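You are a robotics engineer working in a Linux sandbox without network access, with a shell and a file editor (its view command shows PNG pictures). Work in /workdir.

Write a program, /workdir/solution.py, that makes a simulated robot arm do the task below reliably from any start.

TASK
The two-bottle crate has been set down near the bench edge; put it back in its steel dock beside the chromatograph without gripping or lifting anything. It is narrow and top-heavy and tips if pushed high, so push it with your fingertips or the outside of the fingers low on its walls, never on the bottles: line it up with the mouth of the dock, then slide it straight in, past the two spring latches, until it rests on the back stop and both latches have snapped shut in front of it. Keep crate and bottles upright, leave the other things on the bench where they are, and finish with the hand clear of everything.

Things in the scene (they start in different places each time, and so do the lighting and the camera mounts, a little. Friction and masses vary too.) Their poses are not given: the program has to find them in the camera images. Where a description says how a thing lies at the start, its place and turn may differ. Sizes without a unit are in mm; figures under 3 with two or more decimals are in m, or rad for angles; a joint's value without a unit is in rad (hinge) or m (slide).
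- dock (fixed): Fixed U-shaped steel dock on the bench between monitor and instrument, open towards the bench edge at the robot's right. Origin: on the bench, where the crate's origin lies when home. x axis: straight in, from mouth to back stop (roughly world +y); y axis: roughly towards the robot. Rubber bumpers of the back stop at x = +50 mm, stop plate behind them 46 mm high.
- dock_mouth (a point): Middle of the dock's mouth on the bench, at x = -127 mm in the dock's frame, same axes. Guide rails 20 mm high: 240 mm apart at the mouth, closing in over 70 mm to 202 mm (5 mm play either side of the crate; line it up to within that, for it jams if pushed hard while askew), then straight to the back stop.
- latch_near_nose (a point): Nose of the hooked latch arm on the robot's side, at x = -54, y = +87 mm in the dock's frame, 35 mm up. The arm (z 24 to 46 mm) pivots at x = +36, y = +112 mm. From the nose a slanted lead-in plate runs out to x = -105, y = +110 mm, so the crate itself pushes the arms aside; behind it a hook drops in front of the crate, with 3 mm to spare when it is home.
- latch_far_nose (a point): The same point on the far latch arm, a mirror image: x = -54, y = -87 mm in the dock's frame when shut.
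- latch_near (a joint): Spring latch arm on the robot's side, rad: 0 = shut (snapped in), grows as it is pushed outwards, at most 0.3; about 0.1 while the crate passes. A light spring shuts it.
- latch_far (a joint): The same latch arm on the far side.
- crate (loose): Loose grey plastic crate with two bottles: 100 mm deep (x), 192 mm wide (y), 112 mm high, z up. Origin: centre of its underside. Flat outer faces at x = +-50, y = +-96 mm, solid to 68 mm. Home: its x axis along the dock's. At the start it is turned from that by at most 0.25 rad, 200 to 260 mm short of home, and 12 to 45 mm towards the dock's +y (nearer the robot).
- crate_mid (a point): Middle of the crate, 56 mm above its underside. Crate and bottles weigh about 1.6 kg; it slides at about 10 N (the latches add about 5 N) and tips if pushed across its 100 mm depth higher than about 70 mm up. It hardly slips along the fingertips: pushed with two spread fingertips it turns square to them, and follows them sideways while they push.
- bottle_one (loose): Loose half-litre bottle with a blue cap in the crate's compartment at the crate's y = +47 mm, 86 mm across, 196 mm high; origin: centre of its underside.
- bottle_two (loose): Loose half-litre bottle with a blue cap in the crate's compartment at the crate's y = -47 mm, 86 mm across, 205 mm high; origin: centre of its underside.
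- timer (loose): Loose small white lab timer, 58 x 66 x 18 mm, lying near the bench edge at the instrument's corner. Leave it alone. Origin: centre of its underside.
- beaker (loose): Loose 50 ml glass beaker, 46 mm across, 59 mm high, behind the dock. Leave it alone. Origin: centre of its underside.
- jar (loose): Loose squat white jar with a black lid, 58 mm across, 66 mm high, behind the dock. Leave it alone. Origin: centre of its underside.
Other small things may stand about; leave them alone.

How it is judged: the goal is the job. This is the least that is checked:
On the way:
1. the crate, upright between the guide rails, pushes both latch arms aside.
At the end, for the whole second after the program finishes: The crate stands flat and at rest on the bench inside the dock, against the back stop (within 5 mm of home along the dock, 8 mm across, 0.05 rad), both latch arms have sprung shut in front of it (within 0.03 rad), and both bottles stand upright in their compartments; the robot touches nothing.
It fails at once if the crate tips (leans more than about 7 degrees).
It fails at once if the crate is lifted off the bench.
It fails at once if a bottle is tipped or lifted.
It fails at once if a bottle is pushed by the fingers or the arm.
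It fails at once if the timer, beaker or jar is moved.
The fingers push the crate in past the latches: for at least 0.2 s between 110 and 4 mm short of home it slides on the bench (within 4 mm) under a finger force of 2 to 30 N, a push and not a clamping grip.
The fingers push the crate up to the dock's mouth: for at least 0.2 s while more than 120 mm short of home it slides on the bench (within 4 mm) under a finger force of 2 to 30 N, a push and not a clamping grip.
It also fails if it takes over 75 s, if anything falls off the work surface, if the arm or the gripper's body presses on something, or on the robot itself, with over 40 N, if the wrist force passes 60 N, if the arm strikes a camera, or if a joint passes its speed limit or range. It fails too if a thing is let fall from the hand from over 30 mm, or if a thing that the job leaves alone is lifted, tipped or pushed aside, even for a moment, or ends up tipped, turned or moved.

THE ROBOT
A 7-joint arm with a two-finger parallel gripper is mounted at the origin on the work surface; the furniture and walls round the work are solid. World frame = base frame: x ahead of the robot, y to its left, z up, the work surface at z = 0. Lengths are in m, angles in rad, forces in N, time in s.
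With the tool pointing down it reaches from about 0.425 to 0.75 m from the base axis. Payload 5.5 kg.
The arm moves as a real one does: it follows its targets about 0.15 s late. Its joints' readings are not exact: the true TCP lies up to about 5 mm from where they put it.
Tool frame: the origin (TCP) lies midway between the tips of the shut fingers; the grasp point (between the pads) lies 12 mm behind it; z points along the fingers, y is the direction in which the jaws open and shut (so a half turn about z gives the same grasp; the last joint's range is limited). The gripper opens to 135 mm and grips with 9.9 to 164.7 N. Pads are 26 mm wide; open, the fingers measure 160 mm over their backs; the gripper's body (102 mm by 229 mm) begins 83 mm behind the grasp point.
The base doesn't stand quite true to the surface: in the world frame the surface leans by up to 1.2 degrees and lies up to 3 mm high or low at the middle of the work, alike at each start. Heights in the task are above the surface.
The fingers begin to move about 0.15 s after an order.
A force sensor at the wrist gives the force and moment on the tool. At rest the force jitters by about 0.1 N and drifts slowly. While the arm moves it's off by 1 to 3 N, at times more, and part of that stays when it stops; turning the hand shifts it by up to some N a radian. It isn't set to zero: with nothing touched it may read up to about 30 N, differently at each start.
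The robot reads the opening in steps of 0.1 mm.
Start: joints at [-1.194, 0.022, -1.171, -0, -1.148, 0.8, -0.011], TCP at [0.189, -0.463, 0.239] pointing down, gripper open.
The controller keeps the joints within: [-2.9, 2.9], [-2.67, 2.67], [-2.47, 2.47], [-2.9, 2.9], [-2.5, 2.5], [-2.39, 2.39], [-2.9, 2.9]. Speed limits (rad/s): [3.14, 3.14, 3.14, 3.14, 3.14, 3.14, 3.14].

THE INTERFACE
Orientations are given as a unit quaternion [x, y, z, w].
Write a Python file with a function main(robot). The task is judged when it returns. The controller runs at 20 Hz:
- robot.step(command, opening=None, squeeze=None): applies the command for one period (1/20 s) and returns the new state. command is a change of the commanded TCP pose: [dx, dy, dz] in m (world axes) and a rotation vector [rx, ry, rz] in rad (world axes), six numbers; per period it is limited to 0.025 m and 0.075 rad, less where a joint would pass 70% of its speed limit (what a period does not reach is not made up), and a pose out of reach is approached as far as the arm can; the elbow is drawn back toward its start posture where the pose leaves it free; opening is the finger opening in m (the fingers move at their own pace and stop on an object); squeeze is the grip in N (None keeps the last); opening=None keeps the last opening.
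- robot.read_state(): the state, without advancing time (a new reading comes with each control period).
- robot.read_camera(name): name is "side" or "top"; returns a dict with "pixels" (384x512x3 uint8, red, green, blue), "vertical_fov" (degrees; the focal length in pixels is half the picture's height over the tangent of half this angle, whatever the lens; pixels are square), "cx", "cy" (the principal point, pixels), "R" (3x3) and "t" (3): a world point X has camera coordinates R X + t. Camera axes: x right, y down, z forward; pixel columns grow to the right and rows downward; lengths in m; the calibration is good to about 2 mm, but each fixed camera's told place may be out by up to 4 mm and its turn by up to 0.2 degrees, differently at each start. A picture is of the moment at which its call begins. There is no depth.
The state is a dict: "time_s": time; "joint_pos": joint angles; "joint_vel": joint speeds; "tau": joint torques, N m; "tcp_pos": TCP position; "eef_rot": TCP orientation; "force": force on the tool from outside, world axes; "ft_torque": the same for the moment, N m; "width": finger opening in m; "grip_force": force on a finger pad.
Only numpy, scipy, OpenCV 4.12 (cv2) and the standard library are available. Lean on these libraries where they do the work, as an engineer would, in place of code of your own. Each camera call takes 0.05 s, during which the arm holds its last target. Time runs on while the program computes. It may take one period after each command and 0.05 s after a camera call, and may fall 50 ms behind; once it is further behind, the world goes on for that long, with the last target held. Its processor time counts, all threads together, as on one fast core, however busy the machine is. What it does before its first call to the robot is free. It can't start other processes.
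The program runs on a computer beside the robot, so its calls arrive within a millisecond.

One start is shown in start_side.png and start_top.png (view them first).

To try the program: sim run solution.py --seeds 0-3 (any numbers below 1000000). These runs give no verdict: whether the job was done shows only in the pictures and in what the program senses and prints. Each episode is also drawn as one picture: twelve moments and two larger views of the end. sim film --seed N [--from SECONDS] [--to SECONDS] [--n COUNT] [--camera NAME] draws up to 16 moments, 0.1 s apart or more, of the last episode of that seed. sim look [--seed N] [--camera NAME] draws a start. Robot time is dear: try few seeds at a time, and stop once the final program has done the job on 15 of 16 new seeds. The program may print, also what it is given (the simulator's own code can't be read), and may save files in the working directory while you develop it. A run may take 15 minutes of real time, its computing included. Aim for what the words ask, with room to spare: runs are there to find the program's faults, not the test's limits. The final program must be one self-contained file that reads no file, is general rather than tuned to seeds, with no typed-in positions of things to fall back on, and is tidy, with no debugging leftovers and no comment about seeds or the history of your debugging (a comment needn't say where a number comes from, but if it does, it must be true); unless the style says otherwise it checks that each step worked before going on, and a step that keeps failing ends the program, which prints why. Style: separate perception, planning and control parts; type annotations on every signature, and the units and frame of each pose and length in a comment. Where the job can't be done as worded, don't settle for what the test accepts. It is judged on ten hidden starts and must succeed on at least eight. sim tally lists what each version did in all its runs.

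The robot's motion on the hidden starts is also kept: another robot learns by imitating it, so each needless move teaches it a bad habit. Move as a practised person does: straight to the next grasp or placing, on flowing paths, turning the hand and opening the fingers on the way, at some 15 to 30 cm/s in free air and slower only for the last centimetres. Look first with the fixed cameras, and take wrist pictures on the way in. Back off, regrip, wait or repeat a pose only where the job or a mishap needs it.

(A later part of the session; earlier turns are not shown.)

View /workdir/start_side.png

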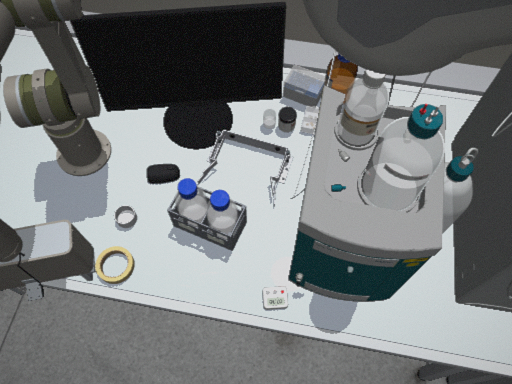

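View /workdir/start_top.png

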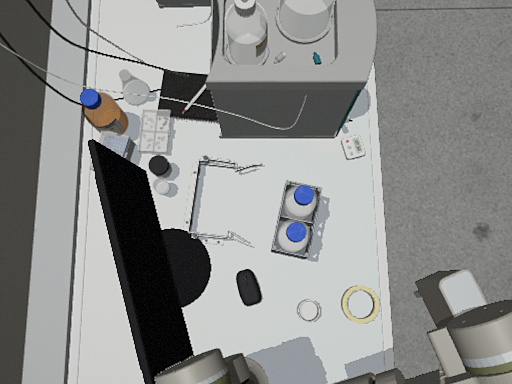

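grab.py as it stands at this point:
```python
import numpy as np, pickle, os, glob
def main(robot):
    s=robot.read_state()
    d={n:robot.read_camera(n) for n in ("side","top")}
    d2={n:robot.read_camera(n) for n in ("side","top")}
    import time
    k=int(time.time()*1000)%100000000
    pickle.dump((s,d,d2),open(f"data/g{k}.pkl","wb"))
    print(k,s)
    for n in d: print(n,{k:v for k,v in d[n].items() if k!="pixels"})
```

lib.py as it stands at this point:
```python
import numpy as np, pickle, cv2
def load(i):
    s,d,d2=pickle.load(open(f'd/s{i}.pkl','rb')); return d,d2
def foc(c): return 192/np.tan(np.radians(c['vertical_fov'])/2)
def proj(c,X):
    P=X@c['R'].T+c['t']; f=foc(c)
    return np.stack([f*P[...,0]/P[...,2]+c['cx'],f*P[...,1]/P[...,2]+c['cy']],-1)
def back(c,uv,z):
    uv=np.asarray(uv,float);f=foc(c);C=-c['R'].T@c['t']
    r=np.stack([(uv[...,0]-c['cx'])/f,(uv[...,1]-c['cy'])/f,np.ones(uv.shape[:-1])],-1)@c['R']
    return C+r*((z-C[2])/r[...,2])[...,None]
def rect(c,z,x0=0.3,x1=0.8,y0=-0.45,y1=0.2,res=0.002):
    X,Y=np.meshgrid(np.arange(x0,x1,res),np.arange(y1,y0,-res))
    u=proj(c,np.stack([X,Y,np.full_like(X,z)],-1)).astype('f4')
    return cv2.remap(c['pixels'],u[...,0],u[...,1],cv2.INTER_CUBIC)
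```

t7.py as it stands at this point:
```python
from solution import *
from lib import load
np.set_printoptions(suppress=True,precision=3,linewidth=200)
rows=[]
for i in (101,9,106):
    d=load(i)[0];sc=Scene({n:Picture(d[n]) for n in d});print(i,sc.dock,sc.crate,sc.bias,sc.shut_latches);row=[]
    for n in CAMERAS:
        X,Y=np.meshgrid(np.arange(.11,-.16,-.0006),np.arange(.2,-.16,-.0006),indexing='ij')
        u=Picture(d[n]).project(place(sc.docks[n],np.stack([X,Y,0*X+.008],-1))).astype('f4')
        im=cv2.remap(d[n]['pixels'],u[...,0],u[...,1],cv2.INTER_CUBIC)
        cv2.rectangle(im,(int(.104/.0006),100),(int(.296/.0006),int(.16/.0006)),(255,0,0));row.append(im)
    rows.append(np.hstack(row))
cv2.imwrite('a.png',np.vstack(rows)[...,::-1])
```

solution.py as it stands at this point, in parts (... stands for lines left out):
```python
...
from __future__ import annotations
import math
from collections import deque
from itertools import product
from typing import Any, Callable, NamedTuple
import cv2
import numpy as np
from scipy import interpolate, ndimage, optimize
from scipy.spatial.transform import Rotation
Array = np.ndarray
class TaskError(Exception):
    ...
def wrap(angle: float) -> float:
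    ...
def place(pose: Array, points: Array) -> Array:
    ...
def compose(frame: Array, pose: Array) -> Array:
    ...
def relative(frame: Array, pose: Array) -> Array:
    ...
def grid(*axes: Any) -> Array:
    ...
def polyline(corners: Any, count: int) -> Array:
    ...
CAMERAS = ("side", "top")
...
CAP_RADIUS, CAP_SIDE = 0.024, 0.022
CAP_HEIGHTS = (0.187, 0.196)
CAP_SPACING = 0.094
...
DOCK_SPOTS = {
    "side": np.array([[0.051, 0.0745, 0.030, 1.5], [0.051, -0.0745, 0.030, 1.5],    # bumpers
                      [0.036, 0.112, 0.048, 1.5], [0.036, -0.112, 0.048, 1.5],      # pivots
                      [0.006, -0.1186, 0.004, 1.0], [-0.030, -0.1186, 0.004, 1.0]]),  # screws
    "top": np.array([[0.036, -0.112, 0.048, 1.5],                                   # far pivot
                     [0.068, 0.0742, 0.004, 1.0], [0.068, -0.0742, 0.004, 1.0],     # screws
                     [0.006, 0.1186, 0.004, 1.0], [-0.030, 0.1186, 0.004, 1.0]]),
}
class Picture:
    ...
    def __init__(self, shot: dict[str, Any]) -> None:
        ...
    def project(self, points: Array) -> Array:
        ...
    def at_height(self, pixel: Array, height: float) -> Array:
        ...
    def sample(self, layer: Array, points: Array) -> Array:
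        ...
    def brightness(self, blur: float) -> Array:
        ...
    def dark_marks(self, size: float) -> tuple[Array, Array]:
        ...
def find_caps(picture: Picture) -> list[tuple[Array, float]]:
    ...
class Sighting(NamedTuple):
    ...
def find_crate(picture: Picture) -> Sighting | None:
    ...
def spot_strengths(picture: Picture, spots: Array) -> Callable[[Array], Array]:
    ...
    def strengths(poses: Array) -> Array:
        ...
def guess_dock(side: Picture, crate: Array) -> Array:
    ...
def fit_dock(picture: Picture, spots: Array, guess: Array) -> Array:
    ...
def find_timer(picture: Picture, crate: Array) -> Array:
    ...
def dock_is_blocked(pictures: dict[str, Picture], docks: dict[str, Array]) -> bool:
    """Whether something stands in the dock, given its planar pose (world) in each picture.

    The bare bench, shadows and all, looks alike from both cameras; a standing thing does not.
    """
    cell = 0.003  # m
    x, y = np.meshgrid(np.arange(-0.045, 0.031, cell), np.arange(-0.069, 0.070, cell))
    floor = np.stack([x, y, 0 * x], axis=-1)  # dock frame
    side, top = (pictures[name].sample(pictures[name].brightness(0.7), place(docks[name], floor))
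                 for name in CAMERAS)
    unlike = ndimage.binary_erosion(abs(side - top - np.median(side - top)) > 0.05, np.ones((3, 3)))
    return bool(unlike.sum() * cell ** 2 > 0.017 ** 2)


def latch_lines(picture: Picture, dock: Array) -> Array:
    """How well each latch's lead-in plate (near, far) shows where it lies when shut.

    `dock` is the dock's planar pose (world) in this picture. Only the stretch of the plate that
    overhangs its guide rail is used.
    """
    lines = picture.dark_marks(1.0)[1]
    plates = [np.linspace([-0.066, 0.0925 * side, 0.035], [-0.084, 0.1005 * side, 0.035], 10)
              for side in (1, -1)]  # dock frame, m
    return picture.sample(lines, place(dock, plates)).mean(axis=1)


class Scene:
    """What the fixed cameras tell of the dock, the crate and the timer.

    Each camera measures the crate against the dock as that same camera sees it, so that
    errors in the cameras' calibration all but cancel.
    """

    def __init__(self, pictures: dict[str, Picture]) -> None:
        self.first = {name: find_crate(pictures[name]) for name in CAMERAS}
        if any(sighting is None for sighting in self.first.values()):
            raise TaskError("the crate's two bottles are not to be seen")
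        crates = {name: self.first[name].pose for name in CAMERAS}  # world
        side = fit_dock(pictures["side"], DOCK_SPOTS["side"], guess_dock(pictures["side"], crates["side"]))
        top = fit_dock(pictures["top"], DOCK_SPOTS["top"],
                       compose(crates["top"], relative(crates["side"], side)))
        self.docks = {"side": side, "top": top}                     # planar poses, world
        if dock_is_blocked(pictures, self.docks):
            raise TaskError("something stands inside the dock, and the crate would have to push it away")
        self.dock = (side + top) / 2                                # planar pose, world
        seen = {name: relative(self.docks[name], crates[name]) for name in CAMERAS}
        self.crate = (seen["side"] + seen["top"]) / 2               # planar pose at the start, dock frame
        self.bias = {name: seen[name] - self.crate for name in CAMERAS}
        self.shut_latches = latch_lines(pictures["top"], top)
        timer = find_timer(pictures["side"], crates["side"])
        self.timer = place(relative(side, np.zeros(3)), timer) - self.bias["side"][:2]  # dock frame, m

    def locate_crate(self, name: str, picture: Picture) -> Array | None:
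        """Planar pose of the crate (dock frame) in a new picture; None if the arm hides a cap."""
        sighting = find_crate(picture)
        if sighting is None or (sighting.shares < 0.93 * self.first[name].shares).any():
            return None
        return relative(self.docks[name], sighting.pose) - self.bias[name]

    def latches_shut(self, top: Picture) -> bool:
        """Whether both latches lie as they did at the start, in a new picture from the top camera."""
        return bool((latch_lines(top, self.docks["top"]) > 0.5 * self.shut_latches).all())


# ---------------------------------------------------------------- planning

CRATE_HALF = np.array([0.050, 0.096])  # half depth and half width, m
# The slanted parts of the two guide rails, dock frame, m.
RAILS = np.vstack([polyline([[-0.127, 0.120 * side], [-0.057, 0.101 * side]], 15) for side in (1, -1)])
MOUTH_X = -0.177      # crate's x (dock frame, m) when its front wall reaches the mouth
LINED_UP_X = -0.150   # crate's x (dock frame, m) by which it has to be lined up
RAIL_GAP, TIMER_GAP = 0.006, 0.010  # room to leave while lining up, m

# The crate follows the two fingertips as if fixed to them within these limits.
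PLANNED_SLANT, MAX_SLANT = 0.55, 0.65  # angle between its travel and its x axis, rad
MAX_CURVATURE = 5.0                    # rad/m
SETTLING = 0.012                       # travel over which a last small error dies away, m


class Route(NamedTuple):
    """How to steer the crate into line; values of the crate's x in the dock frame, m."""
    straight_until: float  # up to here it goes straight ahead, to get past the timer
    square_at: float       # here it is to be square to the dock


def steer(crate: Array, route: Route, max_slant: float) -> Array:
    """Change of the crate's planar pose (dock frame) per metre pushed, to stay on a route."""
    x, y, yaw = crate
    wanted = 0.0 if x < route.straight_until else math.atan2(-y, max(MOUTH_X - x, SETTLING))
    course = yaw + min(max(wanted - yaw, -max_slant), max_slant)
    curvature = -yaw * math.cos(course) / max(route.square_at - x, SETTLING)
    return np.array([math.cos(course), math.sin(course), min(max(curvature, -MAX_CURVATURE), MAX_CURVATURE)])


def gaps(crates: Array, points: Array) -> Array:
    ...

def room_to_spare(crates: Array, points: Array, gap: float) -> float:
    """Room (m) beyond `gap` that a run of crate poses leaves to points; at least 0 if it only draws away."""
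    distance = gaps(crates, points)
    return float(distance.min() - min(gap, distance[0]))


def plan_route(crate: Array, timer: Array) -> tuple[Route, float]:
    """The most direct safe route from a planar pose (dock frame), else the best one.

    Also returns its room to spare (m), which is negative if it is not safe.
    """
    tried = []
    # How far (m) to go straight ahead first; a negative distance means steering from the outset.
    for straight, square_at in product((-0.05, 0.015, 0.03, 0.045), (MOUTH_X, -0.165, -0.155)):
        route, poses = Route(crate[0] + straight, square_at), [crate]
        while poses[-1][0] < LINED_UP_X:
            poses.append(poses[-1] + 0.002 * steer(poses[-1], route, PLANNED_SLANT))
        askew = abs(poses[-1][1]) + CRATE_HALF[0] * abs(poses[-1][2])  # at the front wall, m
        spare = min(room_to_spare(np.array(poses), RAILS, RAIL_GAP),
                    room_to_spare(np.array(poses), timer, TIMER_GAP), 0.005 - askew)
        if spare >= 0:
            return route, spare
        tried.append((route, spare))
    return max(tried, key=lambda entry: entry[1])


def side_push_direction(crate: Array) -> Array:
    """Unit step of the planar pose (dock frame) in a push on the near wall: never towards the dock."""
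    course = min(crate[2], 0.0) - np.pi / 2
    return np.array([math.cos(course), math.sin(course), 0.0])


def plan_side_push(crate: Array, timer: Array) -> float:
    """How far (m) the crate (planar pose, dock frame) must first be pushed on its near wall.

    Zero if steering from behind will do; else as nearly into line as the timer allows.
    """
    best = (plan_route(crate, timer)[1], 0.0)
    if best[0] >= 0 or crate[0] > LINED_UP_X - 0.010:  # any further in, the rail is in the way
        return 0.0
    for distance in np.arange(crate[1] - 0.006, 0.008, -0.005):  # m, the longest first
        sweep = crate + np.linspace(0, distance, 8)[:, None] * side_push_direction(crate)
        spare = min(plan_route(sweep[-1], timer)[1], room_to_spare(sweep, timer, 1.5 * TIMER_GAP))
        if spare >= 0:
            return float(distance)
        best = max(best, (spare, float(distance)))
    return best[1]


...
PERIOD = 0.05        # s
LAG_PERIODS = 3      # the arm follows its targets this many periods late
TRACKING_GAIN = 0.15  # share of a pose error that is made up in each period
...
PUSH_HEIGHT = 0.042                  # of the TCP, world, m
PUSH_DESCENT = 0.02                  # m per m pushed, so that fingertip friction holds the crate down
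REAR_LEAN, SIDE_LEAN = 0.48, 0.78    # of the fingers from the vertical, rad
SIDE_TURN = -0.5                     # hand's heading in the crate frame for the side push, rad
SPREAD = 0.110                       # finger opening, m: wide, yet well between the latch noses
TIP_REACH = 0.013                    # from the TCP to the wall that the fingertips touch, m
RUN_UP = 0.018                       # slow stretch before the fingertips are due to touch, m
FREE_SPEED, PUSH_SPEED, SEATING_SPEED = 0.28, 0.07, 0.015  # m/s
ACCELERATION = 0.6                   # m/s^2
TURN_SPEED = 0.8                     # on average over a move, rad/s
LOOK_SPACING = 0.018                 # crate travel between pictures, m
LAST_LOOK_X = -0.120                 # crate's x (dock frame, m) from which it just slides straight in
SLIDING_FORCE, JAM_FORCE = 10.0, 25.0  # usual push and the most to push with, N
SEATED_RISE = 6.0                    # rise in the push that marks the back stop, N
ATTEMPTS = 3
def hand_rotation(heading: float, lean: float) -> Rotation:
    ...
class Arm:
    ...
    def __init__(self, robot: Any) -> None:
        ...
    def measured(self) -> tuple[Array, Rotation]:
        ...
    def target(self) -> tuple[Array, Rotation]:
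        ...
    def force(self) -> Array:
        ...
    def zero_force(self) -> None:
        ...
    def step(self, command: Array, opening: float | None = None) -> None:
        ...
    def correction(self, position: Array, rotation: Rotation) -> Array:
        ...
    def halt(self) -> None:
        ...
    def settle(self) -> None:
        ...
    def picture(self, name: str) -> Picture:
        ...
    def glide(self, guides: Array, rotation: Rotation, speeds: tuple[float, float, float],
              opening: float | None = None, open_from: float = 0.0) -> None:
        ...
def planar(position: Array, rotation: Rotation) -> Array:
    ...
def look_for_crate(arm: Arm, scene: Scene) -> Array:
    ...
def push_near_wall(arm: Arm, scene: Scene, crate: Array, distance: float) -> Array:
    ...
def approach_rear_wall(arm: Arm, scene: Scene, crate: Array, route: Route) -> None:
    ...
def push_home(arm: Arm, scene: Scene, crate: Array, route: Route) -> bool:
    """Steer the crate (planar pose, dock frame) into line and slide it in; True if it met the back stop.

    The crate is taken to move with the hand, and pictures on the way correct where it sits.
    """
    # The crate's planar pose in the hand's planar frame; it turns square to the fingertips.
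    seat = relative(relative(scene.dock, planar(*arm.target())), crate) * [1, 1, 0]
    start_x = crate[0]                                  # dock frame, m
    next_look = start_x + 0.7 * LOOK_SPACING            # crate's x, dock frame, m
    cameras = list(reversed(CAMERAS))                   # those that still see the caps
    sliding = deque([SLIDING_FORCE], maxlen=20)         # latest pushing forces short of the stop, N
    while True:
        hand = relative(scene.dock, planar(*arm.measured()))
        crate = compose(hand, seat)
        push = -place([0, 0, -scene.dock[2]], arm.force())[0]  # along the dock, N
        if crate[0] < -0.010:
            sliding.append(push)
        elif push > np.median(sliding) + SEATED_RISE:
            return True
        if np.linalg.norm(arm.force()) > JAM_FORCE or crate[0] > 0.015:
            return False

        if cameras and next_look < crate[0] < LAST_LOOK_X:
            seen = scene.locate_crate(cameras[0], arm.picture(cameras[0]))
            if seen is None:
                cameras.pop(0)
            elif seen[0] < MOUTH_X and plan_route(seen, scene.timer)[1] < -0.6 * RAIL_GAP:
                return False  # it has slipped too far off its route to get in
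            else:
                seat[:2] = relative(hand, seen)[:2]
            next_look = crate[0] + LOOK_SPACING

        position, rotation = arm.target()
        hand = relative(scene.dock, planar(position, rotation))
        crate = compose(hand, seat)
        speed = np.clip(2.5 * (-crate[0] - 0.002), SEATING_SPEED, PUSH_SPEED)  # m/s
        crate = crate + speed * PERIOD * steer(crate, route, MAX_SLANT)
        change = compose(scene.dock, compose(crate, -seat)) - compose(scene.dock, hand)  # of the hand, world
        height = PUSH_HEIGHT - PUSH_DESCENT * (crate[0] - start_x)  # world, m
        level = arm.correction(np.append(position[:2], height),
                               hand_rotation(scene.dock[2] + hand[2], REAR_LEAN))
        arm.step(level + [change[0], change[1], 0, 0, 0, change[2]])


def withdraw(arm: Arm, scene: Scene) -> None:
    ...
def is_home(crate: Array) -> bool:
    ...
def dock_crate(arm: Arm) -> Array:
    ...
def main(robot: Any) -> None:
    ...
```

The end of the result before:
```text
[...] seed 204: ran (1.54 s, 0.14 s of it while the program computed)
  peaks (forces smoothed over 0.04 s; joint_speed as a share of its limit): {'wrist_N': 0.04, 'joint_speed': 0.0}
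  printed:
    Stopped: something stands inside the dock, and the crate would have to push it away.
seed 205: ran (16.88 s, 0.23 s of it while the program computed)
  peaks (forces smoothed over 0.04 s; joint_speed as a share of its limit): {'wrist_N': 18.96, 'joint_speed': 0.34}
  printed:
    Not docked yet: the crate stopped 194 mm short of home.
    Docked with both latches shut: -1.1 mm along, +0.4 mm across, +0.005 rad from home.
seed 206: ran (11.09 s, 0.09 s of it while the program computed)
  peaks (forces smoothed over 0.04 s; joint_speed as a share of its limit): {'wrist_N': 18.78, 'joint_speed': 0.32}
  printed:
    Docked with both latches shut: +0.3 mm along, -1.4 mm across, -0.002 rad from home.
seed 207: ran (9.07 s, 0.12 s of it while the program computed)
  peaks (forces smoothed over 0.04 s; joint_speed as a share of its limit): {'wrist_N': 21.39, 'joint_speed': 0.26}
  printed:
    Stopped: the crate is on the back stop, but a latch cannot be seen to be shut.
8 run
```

```bash
cd /workdir; for s in 203 204; do sim run grab.py --seeds $s >/dev/null; mv data/g*.pkl d/s$s.pkl; done; cat solution.py dbg.py > dev.py; sim run dev.py --seeds 205;  sim run dev.py --seeds 207
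cat > t7.py <<'E'
import solution
from solution import *
from lib import load
solution.dock_is_blocked=lambda *a:False
np.set_printoptions(suppress=True,precision=3,linewidth=200)
rows=[]
for i in (203,204):
    d=load(i)[0];sc=Scene({n:Picture(d[n]) for n in d});print(i,sc.dock,sc.crate,sc.bias,sc.shut_latches);row=[]
    for n in CAMERAS:
        X,Y=np.meshgrid(np.arange(.14,-.16,-.0006),np.arange(.2,-.2,-.0006),indexing='ij')
        u=Picture(d[n]).project(place(sc.docks[n],np.stack([X,Y,0*X+.008],-1))).astype('f4')
        im=cv2.remap(d[n]['pixels'],u[...,0],u[...,1],cv2.INTER_CUBIC)
        cv2.rectangle(im,(int(.104/.0006),150),(int(.296/.0006),int(.19/.0006)),(255,0,0));row.append(im)
    rows.append(np.hstack(row))
cv2.imwrite('a.png',np.vstack(rows)[...,::-1])
E
python3 t7.py
```

View /workdir/a.png

```text
seed 205: ran (16.87 s, 0.12 s of it while the program computed)
  peaks (forces smoothed over 0.04 s; joint_speed as a share of its limit): {'wrist_N': 18.8, 'joint_speed': 0.34}
  printed:
    plan [-0.236   0.0424  0.0565] side 0.016 [-0.221  -0.155  -0.0019] timer [0.0429]
    Not docked yet: the crate stopped 194 mm short of home.
    plan [-0.194   0.0267  0.0515] side 0.011 [-0.244  -0.155  -0.0022] timer [0.0249]
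    latch [0.0065 0.1086] [0.0065 0.0824]
    Docked with both latches shut: -1.0 mm along, +0.4 mm across, +0.004 rad from home.
    s:-236,25.6,0.068 t:-222,27.5,0.066 t:-202,27.3,0.049 s:-194,26.7,0.052 s:-195,15.0,0.058 t:-181,16.4,0.026 t:-162,15.4,0.013 t:-141,3.9,0.009 t:-120,-0.6,0.008 s:-1,0.4,0.004
    log 104
seed 205 drawn, picture: /workdir/pics/film_58_205.png
1 run
seed 207: ran (9.17 s, 0.12 s of it while the program computed)
  peaks (forces smoothed over 0.04 s; joint_speed as a share of its limit): {'wrist_N': 21.39, 'joint_speed': 0.26}
  printed:
    plan [-0.2194  0.042   0.0484] side 0.0 [-0.2694 -0.177  -0.0004] timer [0.0319]
    latch [0.0294 0.1403] [0.1111 0.1813]
    Stopped: the crate is on the back stop, but a latch cannot be seen to be shut.
    t:-203,29.0,0.034 t:-184,18.6,0.019 t:-163,5.6,0.012 t:-144,0.1,0.009 t:-123,-0.6,0.007 s:-1,0.4,0.000
    log 7832
seed 207 drawn, picture: /workdir/pics/film_59_207.png
1 run
203 [ 0.535 -0.07   1.551] [-0.216  0.04  -0.186] {'side': array([ 0.002,  0.003, -0.005]), 'top': array([-0.002, -0.003,  0.005])} [0.044 0.03 ]
204 [0.511 0.068 1.648] [-0.22   0.02   0.097] {'side': array([ 0.001,  0.001, -0.006]), 'top': array([-0.001, -0.001,  0.006])} [0.076 0.086]
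```

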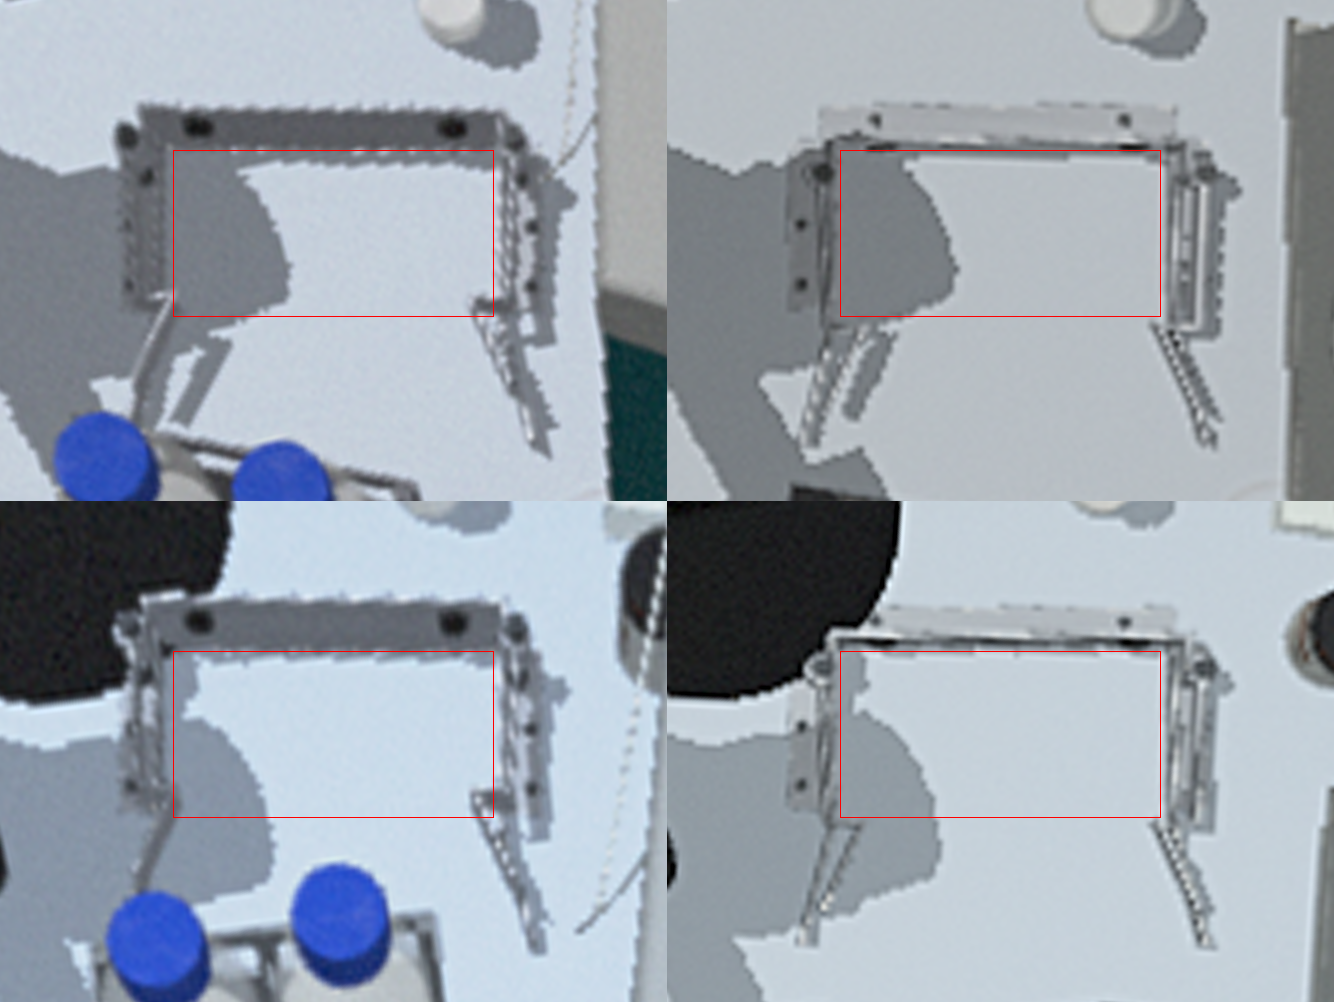

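```bash
cd /workdir; cat > t11.py <<'E'
import solution
from solution import *
from lib import load
import pickle,glob
solution.dock_is_blocked=lambda *a:False
np.set_printoptions(suppress=True,precision=1,linewidth=200)
S={i:load(i)[0] for i in list(range(20))+[100,101,106,203,204]};E={}
for k,i in(('104',205),('7832',207)):
    _,SH,_,E[i]=pickle.load(open(f'runs/r{k}.pkl','rb'));S[i]=dict(SH[:2]);pickle.dump((0,S[i],S[i]),open(f'd/s{i}.pkl','wb'))
for i,d in S.items():
    P={n:Picture(d[n]) for n in d};sc=Scene(P)
    cell=.003;x,y=np.meshgrid(np.arange(-0.045,0.031,cell),np.arange(-0.069,0.070,cell));fl=np.stack([x,y,0*x],-1)
    a,b=(P[n].sample(P[n].brightness(.7),place(sc.docks[n],fl)) for n in CAMERAS)
    m=np.interp(b,np.sort(b,axis=None),np.sort(a,axis=None));r=abs(a-m);e=ndimage.minimum_filter(r,3)
    T=sc.timer*1e3
    print(i,[int((e>t).sum()) for t in(.02,.035,.05,.08)],int((r>.1).sum()),'crate',sc.crate*[1e3,1e3,100],'timer',(T[T[:,1].argmax()],T[T[:,0].argmax()]) if len(T) else '')
rows=[]
for i in E:
    sc=Scene({n:Picture(c) for n,c in S[i].items()});row=[]
    for c,n,ext in((S[i]['side'],'side',(-.05,-.35,.001)),(S[i]['top'],'top',(0,-.15,.0005)),(E[i]['top'],'top',(0,-.15,.0005))):
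        X,Y=np.meshgrid(ext[0]-np.arange(300)*ext[2],(250-np.arange(500))*ext[2],indexing='ij')
        u=Picture(c).project(place(sc.docks[n],np.stack([X,Y,0*X+.02],-1))).astype('f4');row.append(cv2.remap(c['pixels'],u[...,0],u[...,1],cv2.INTER_CUBIC))
    for q in sc.timer: cv2.circle(row[0],(int(250-q[1]*1e3),int((-.05-q[0])*1e3)),1,(255,0,0))
    rows.append(np.hstack(row))
cv2.imwrite('a.png',np.vstack(rows)[...,::-1])
E
python3 t11.py
```

View /workdir/a.png

```text
0 [0, 0, 0, 0] 0 crate [-237.8   21.8  -13.4] timer (array([-397. ,  -66.4]), array([-372.8, -127.8]))
1 [0, 0, 0, 0] 0 crate [-218.4   29.3   22.7] timer (array([-257.2, -122.8]), array([-210.9, -169.8]))
2 [18, 6, 0, 0] 6 crate [-241.6   32.5  -17.3] timer (array([-283.9, -106. ]), array([-244. , -158.6]))
3 [0, 0, 0, 0] 0 crate [-245.    38.8   -9.6] timer (array([-260.3, -133.3]), array([-222.3, -187.3]))
4 [0, 0, 0, 0] 0 crate [-229.2   22.   -14. ] timer (array([-392.2, -112.7]), array([-339.1, -151.9]))
5 [0, 0, 0, 0] 0 crate [-256.2   43.6  -12.7] timer 
6 [0, 0, 0, 0] 0 crate [-217.9   14.3   17.4] timer (array([-344.3, -116.6]), array([-317.7, -177. ]))
7 [0, 0, 0, 0] 0 crate [-210.6   25.8  -11.2] timer (array([-368.5,  -31.9]), array([-354.1,  -96.3]))
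8 [0, 0, 0, 0] 0 crate [-251.5   26.4  -11.6] timer (array([-249.3, -126.5]), array([-233.6, -190.5]))
9 [0, 0, 0, 0] 0 crate [-256.2   23.9  -22. ] timer (array([-421.3,  -40. ]), array([-396.1, -101. ]))
10 [0, 0, 0, 0] 0 crate [-252.7   27.7  -24. ] timer 
11 [0, 0, 0, 0] 0 crate [-200.6   29.6    0.7] timer 
12 [0, 0, 0, 0] 0 crate [-218.    26.     9.9] timer (array([-302.4,  -50.6]), array([-292. , -115.8]))
13 [0, 0, 0, 0] 0 crate [-203.5   42.9   15.4] timer 
14 [0, 0, 0, 0] 0 crate [-224.2   24.1  -13.3] timer (array([-361. ,  -56.3]), array([-344.1, -120.2]))
15 [0, 0, 0, 0] 0 crate [-224.6   11.8   16.1] timer (array([-268.5, -144.4]), array([-246. , -206.5]))
16 [0, 0, 0, 0] 0 crate [-256.3   36.1   10.1] timer (array([-288.6,  -87.7]), array([-276.9, -152.7]))
17 [112, 70, 53, 33] 129 crate [-226.4   12.1   -2.8] timer 
18 [0, 0, 0, 0] 0 crate [-230.2   13.3   12. ] timer (array([-377. ,  -72.5]), array([-319.1,  -76.1]))
19 [0, 0, 0, 0] 0 crate [-225.2   27.     0.7] timer (array([-320.1, -103.8]), array([-314.9, -169.6]))
100 [0, 0, 0, 0] 0 crate [-205.3   30.5  -20.5] timer 
101 [0, 0, 0, 0] 0 crate [-222.7   23.3  -23. ] timer 
106 [3, 1, 0, 0] 0 crate [-238.2   11.7  -20.9] timer (array([-238.5, -114.2]), array([-232.6, -179.9]))
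203 [5, 2, 0, 0] 21 crate [-215.9   39.5  -18.6] timer (array([-290.5, -120.6]), array([-252.1, -174.3]))
204 [2, 1, 0, 0] 2 crate [-219.6   20.3    9.7] timer 
205 [7, 0, 0, 0] 0 crate [-236.    42.4    5.6] timer (array([-213.8,  -95.4]), array([-178.7, -151.3]))
207 [0, 0, 0, 0] 0 crate [-219.4   42.     4.8] timer (array([-234. ,  -86.7]), array([-204.3, -145.6]))
```

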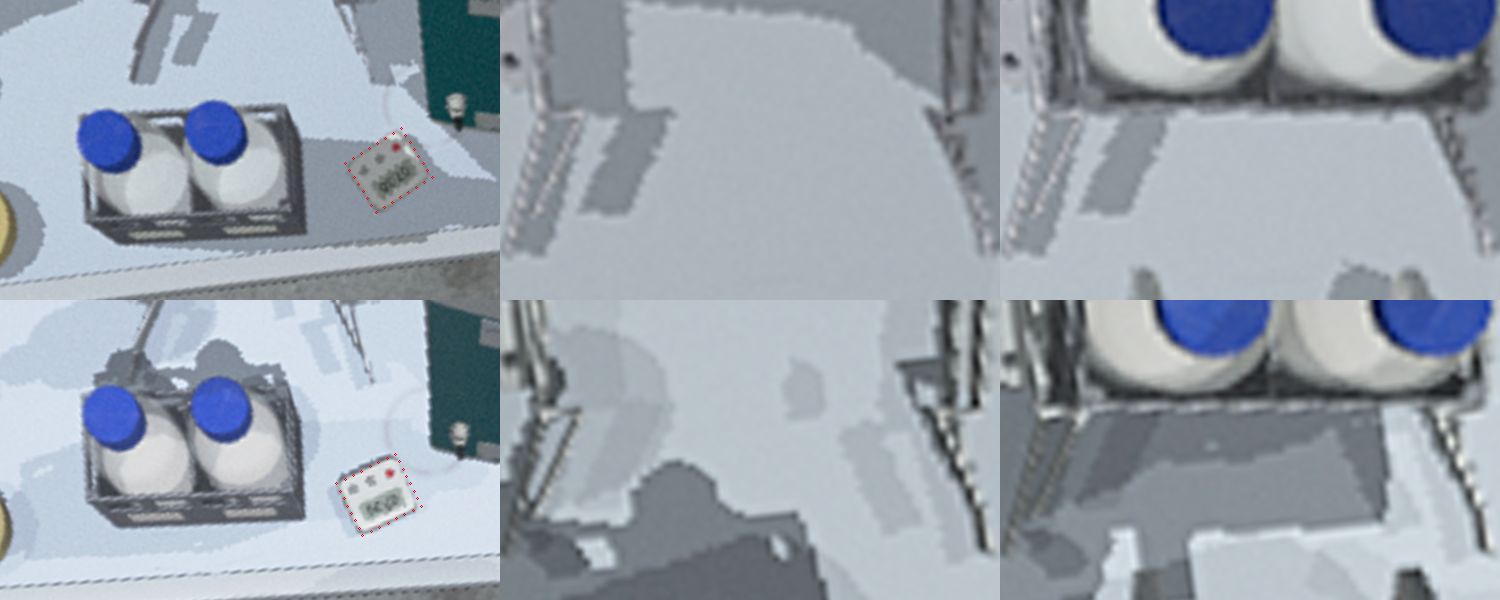

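```bash
cd /workdir; python3 - <<'E'
s=open('solution.py').read()
s=s.replace('''    unlike = ndimage.binary_erosion(abs(side - top - np.median(side - top)) > 0.05, np.ones((3, 3)))
    return bool(unlike.sum() * cell ** 2 > 0.017 ** 2)''','''    top = np.interp(top, np.sort(top, axis=None), np.sort(side, axis=None))  # match the cameras' contrast
    unlike = ndimage.binary_erosion(abs(side - top) > 0.05, np.ones((3, 3)))
    return bool(unlike.sum() * cell ** 2 > 0.016 ** 2)''')
s=s.replace("LINED_UP_X = -0.150 ","LINED_UP_X = -0.140 ")
s=s.replace('''    """How to steer the crate into line; values of the crate's x in the dock frame, m."""
    straight_until: float  # up to here it goes straight ahead, to get past the timer
    square_at: float       # here it is to be square to the dock
''','''    """How to steer the crate into line; values of the crate's x and y in the dock frame, m."""
    lane: float        # the y that it keeps to, so as to get past the timer ...
    lane_until: float  # ... up to this x
    square_at: float   # the x at which it is to be square to the dock


# The routes to choose from, the most direct first.
LANES = [(0.0, MOUTH_X), *product((0.006, 0.012, 0.020, 0.030), (-0.215, -0.195, -0.180, -0.170, -0.160))]
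ROUTES = [Route(*lane, square_at) for lane in LANES for square_at in (MOUTH_X, -0.155)]
''')
s=s.replace('''    wanted = 0.0 if x < route.straight_until else math.atan2(-y, max(MOUTH_X - x, SETTLING))
''','''    if x < route.lane_until:
        wanted = math.atan2(min(route.lane, max(y, 0.0)) - y, max(min(route.lane_until, MOUTH_X) - x, SETTLING))
    else:
        wanted = math.atan2(-y, max(MOUTH_X - x, SETTLING))
''')
a=s.index("def plan_route");b=s.index("def side_push_direction")
s=s[:a]+'''def foresee(crate: Array, route: Route, max_slant: float) -> Array:
    """Planar poses (n, 3; dock frame) that the crate takes on a route until it has to be lined up."""
    poses = [crate]
    while poses[-1][0] < LINED_UP_X:
        poses.append(poses[-1] + 0.003 * steer(poses[-1], route, max_slant))
    return np.array(poses)


def route_room(crate: Array, route: Route, timer: Array) -> float:
    """Room to spare (m) on a route from a planar pose (dock frame); negative if it is not safe.

    The rails are judged for a crate that slips a little, the timer for one that does not.
    """
    slipping, sticking = foresee(crate, route, PLANNED_SLANT), foresee(crate, route, MAX_SLANT)
    askew = abs(slipping[-1, 1]) + CRATE_HALF[0] * abs(slipping[-1, 2])  # at the front wall, m
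    return min(room_to_spare(slipping, RAILS, RAIL_GAP), room_to_spare(sticking, timer, TIMER_GAP),
               MAX_ASKEW - askew)


def plan_route(crate: Array, timer: Array) -> tuple[Route, float]:
    """The most direct safe route from a planar pose (dock frame), else the best, and its room (m)."""
    tried = []
    for route in ROUTES:
        tried.append((route, route_room(crate, route, timer)))
        if tried[-1][1] >= 0:
            break
    return max(tried, key=lambda entry: entry[1])


'''+s[b:]
s=s.replace("RAIL_GAP, TIMER_GAP = 0.006, 0.010  # room to leave while lining up, m\n","MAX_ASKEW = 0.004     # how far out of line it may be by then, m\nRAIL_GAP, TIMER_GAP = 0.006, 0.010  # room to leave while lining up, m\n")
a=s.index("    best = (plan_route(crate, timer)[1], 0.0)");b=s.index("    for distance in np.arange")
s=s[:a]+'''    room = plan_route(crate, timer)[1]
    if room >= 0 or crate[0] > LINED_UP_X - 0.020:  # any further in, the near rail is in the way
        return 0.0
    best = (room + 0.002, 0.0)  # a second push has to be worth the while
'''+s[b:]
s=s.replace("""        spare = min(plan_route(sweep[-1], timer)[1], room_to_spare(sweep, timer, 1.5 * TIMER_GAP))
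        if spare >= 0:
            return float(distance)
        best = max(best, (spare, float(distance)))""","""        room = room_to_spare(sweep, timer, 1.5 * TIMER_GAP)
        if room > best[0] or room >= 0:
            room = min(room, plan_route(sweep[-1], timer)[1])
        if room >= 0:
            return float(distance)
        best = max(best, (room, float(distance)))""")
s=s.replace("plan_route(seen, scene.timer)[1] < -0.6 * RAIL_GAP:","route_room(seen, route, scene.timer) < least_room:")
s=s.replace("    cameras = list(reversed(CAMERAS)) ","    least_room = min(route_room(crate, route, scene.timer), 0.0) - 0.004  # to carry on with, m\n    cameras = list(reversed(CAMERAS)) ")
s=s.replace("but a latch cannot be seen to be shut","but a latch is in shadow or not shut")
open('solution.py','w').write(s)
E
cat > t12.py <<'E'
from solution import *
from lib import load
import time
np.set_printoptions(suppress=True,precision=3,linewidth=200)
for i in list(range(20))+[100,101,106,203,204,205,207]:
    d=load(i)[0]
    try: sc=Scene({n:Picture(d[n]) for n in d})
    except TaskError as e: print(i,e);continue
    t=time.time();sp=plan_side_push(sc.crate,sc.timer);r=plan_route(sc.crate+sp*side_push_direction(sc.crate),sc.timer)
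    if sp or r[0].lane or r[1]<.002: print(i,sc.crate,round(sp,3),r,round(time.time()-t,2))
rng=np.random.default_rng(1);out=[]
edge=polyline([[.033,.029],[-.033,.029],[-.033,-.029],[.033,-.029],[.033,.029]],8)
while len(out)<1200:
    D=rng.uniform([.51,-.11,np.pi/2-.15],[.56,.13,np.pi/2+.15]);C=rng.uniform([-.26,.012,-.25],[-.2,.045,.25])
    T=place(relative(D,rng.uniform([.62,-.38,-.1],[.72,-.31,.8])),edge)
    if gaps(C[None],T)[0]<.02: continue
    sp=plan_side_push(C,T);C2=C+sp*side_push_direction(C);r=plan_route(C2,T);out.append((sp,r[1],r[0].lane))
    if r[1]<-.003: print(C,sp,r,T[T[:,1].argmax()])
o=np.array(out);print((o[:,0]>0).mean(),(o[:,2]>0).mean(),[(o[:,1]<t).mean() for t in(0,-.002,-.004,-.006)])
E
OMP_NUM_THREADS=1 python3 t12.py
```

```text
11 [-0.201  0.03   0.007] 0.0 (Route(lane=0.0, lane_until=-0.177, square_at=-0.177), 0.0015365865337599385) 0.0
13 [-0.204  0.043  0.154] 0.037 (Route(lane=0.0, lane_until=-0.177, square_at=-0.177), np.float64(0.003946135257496284)) 0.03
17 something stands inside the dock, and the crate would have to push it away
205 [-0.236  0.042  0.056] 0.0 (Route(lane=0.012, lane_until=-0.16, square_at=-0.177), 0.00044637050742792235) 0.04
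207 [-0.219  0.042  0.048] 0.0 (Route(lane=0.012, lane_until=-0.18, square_at=-0.155), -0.0026672465298296843) 0.15
[-0.221  0.043 -0.207] 0.0 (Route(lane=0.012, lane_until=-0.16, square_at=-0.155), -0.00557429015453737) [-0.244 -0.098]
[-0.256  0.04  -0.068] 0.0 (Route(lane=0.03, lane_until=-0.17, square_at=-0.177), -0.013834217018757094) [-0.187 -0.081]
[-0.253  0.044  0.001] 0.0 (Route(lane=0.02, lane_until=-0.17, square_at=-0.177), -0.004210429433241094) [-0.225 -0.081]
[-0.213  0.044 -0.116] 0.0 (Route(lane=0.02, lane_until=-0.16, square_at=-0.155), -0.007954161070217075) [-0.217 -0.076]
[-0.249  0.03   0.189] 0.0 (Route(lane=0.02, lane_until=-0.17, square_at=-0.177), -0.003932066183570524) [-0.222 -0.084]
0.09833333333333333 0.0175 [np.float64(0.006666666666666667), np.float64(0.004166666666666667), np.float64(0.0033333333333333335), np.float64(0.0016666666666666668)]
```

```bash
cd /workdir; sim run solution.py --seeds 203-205 | grep -v drawn; sim run solution.py --seeds 207 | grep -v drawn; sim tally | tail -2
```

```text
seed 203: ran (8.98 s, 0.08 s of it while the program computed)
  peaks (forces smoothed over 0.04 s; joint_speed as a share of its limit): {'wrist_N': 17.75, 'joint_speed': 0.26}
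  printed:
    Docked with both latches shut: -0.0 mm along, -1.5 mm across, +0.001 rad from home.
seed 204: ran (9.34 s, 0.09 s of it while the program computed)
  peaks (forces smoothed over 0.04 s; joint_speed as a share of its limit): {'wrist_N': 15.38, 'joint_speed': 0.18}
  printed:
    Docked with both latches shut: +1.2 mm along, -0.1 mm across, -0.007 rad from home.
seed 205: ran (9.3 s, 0.1 s of it while the program computed)
  peaks (forces smoothed over 0.04 s; joint_speed as a share of its limit): {'wrist_N': 21.31, 'joint_speed': 0.28}
  printed:
    Docked with both latches shut: -0.9 mm along, +0.2 mm across, +0.004 rad from home.
3 run
seed 207: ran (9.07 s, 0.12 s of it while the program computed)
  peaks (forces smoothed over 0.04 s; joint_speed as a share of its limit): {'wrist_N': 21.17, 'joint_speed': 0.26}
  printed:
    Stopped: the crate is on the back stop, but a latch is in shadow or not shut.
1 run
version 13, dev.py: 2 runs, on seeds 205,207; peak wrist force 21 N, highest fall 0 mm, largest shift of a thing to be left alone 0 mm
version 14, solution.py as it stands: 4 runs, on seeds 203-205,207; peak wrist force 21 N, highest fall 0 mm, largest shift of a thing to be left alone 0 mm
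```

```bash
cd /workdir; sim run solution.py --seeds 300-307 | grep -v "drawn\|printed" | sed 's/(forces.*limit)//'; sim run solution.py --seeds 308-315 | grep -v "drawn\|printed"| sed 's/(forces.*limit)//'; sim tally | tail -1
```

```text
seed 300: ran (9.27 s, 0.07 s of it while the program computed)
  peaks : {'wrist_N': 20.63, 'joint_speed': 0.31}
    Docked with both latches shut: +0.7 mm along, -0.7 mm across, -0.001 rad from home.
seed 301: ran (9.72 s, 0.17 s of it while the program computed)
  peaks : {'wrist_N': 17.95, 'joint_speed': 0.23}
    Docked with both latches shut: +1.0 mm along, -0.1 mm across, +0.004 rad from home.
seed 302: ran (9.57 s, 0.12 s of it while the program computed)
  peaks : {'wrist_N': 18.15, 'joint_speed': 0.3}
    Docked with both latches shut: -0.2 mm along, -1.4 mm across, -0.004 rad from home.
seed 303: ran (9.75 s, 0.1 s of it while the program computed)
  peaks : {'wrist_N': 15.45, 'joint_speed': 0.24}
    Docked with both latches shut: +1.6 mm along, -0.3 mm across, -0.002 rad from home.
seed 304: ran (9.32 s, 0.07 s of it while the program computed)
  peaks : {'wrist_N': 16.32, 'joint_speed': 0.3}
    Docked with both latches shut: +0.5 mm along, +0.5 mm across, -0.008 rad from home.
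seed 305: ran (9.87 s, 0.12 s of it while the program computed)
  peaks : {'wrist_N': 19.0, 'joint_speed': 0.26}
    Docked with both latches shut: -0.6 mm along, -0.2 mm across, +0.004 rad from home.
seed 306: ran (9.77 s, 0.12 s of it while the program computed)
  peaks : {'wrist_N': 17.47, 'joint_speed': 0.26}
    Docked with both latches shut: +0.9 mm along, -0.1 mm across, +0.002 rad from home.
seed 307: ran (8.9 s, 0.1 s of it while the program computed)
  peaks : {'wrist_N': 16.1, 'joint_speed': 0.26}
    Docked with both latches shut: -0.8 mm along, +0.3 mm across, +0.004 rad from home.
8 run
seed 308: ran (8.91 s, 0.16 s of it while the program computed)
  peaks : {'wrist_N': 16.25, 'joint_speed': 0.27}
    Docked with both latches shut: -0.1 mm along, -0.2 mm across, -0.002 rad from home.
seed 309: ran (9.15 s, 0.1 s of it while the program computed)
  peaks : {'wrist_N': 17.6, 'joint_speed': 0.28}
    Docked with both latches shut: -0.2 mm along, -0.5 mm across, +0.000 rad from home.
seed 310: ran (9.23 s, 0.08 s of it while the program computed)
  peaks : {'wrist_N': 19.79, 'joint_speed': 0.25}
    Docked with both latches shut: -0.4 mm along, +0.4 mm across, +0.001 rad from home.
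seed 311: ran (11.61 s, 0.11 s of it while the program computed)
  peaks : {'wrist_N': 19.7, 'joint_speed': 0.26}
    Docked with both latches shut: -0.7 mm along, -0.8 mm across, -0.002 rad from home.
seed 312: ran (11.14 s, 0.14 s of it while the program computed)
  peaks : {'wrist_N': 17.2, 'joint_speed': 0.29}
    Docked with both latches shut: -0.1 mm along, -0.2 mm across, +0.005 rad from home.
seed 313: ran (9.45 s, 0.1 s of it while the program computed)
  peaks : {'wrist_N': 17.52, 'joint_speed': 0.24}
    Docked with both latches shut: -0.5 mm along, +1.0 mm across, +0.002 rad from home.
seed 314: ran (8.98 s, 0.08 s of it while the program computed)
  peaks : {'wrist_N': 15.8, 'joint_speed': 0.19}
    Docked with both latches shut: +0.2 mm along, -0.0 mm across, -0.004 rad from home.
seed 315: ran (9.72 s, 0.07 s of it while the program computed)
  peaks : {'wrist_N': 17.86, 'joint_speed': 0.24}
    Docked with both latches shut: -0.3 mm along, +0.4 mm across, -0.004 rad from home.
8 run
version 14, solution.py as it stands: 20 runs, on seeds 203-205,207,300-315; peak wrist force 21 N, highest fall 0 mm, largest shift of a thing to be left alone 0 mm
```

```bash
cd /workdir; cp $(ls -t pics/film_*_311.png | head -1) a.png; python3 - <<'E'
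import ast
s=open('solution.py').read();t=ast.parse(s)
for f in ast.walk(t):
    if isinstance(f,ast.FunctionDef) and (f.returns is None or any(a.annotation is None and a.arg!='self' for a in f.args.args)): print('unannotated',f.name)
import re
for n in set(re.findall(r'\b[A-Z_]{4,}\b',s))|{f.name for f in ast.walk(t) if isinstance(f,ast.FunctionDef)}:
    if len(re.findall(r'\b'+n+r'\b',s))<2: print('once',n)
print(len(s.splitlines()),max(map(len,s.splitlines())),re.findall('seed|DBG|open\(',s))
E
mkdir -p scratch; mv t*.py v*.py boot* cal.py avg.py lib.py kin.* ex* dev*.py dbg.py inj.py off.py part?.py perc.py grab.py dock.pkl o.txt b.png c.png top.png side.png d data runs scratch/ 2>/dev/null; ls
```

View /workdir/a.png

```text
once main
669 112 []
a.png
pics
pl.py
scratch
solution.py
start_side.png
start_top.png
<stdin>:8: SyntaxWarning: invalid escape sequence '\('
```

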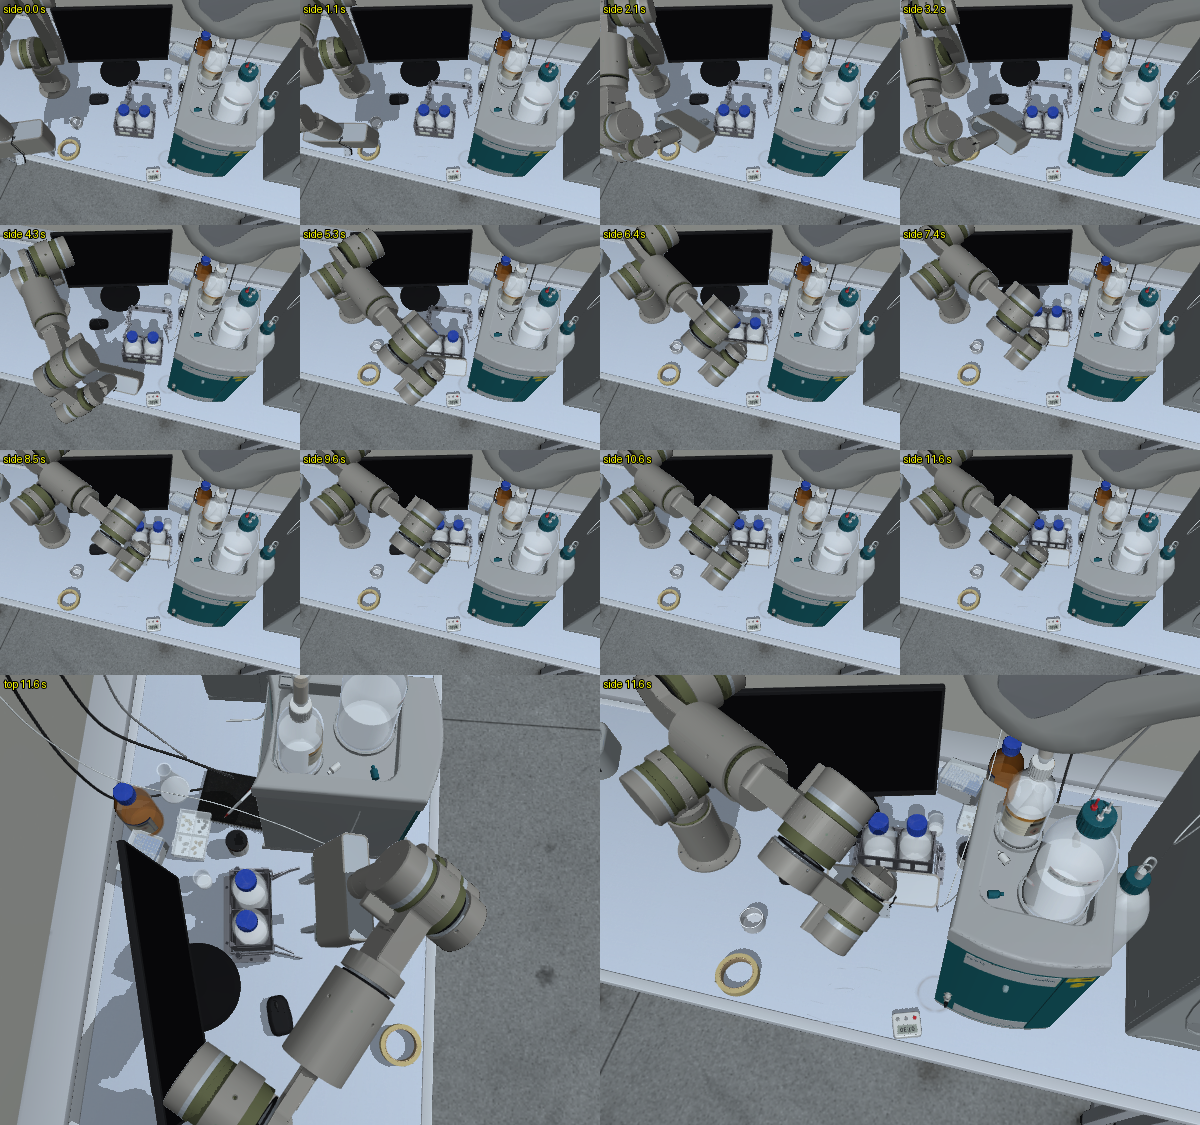

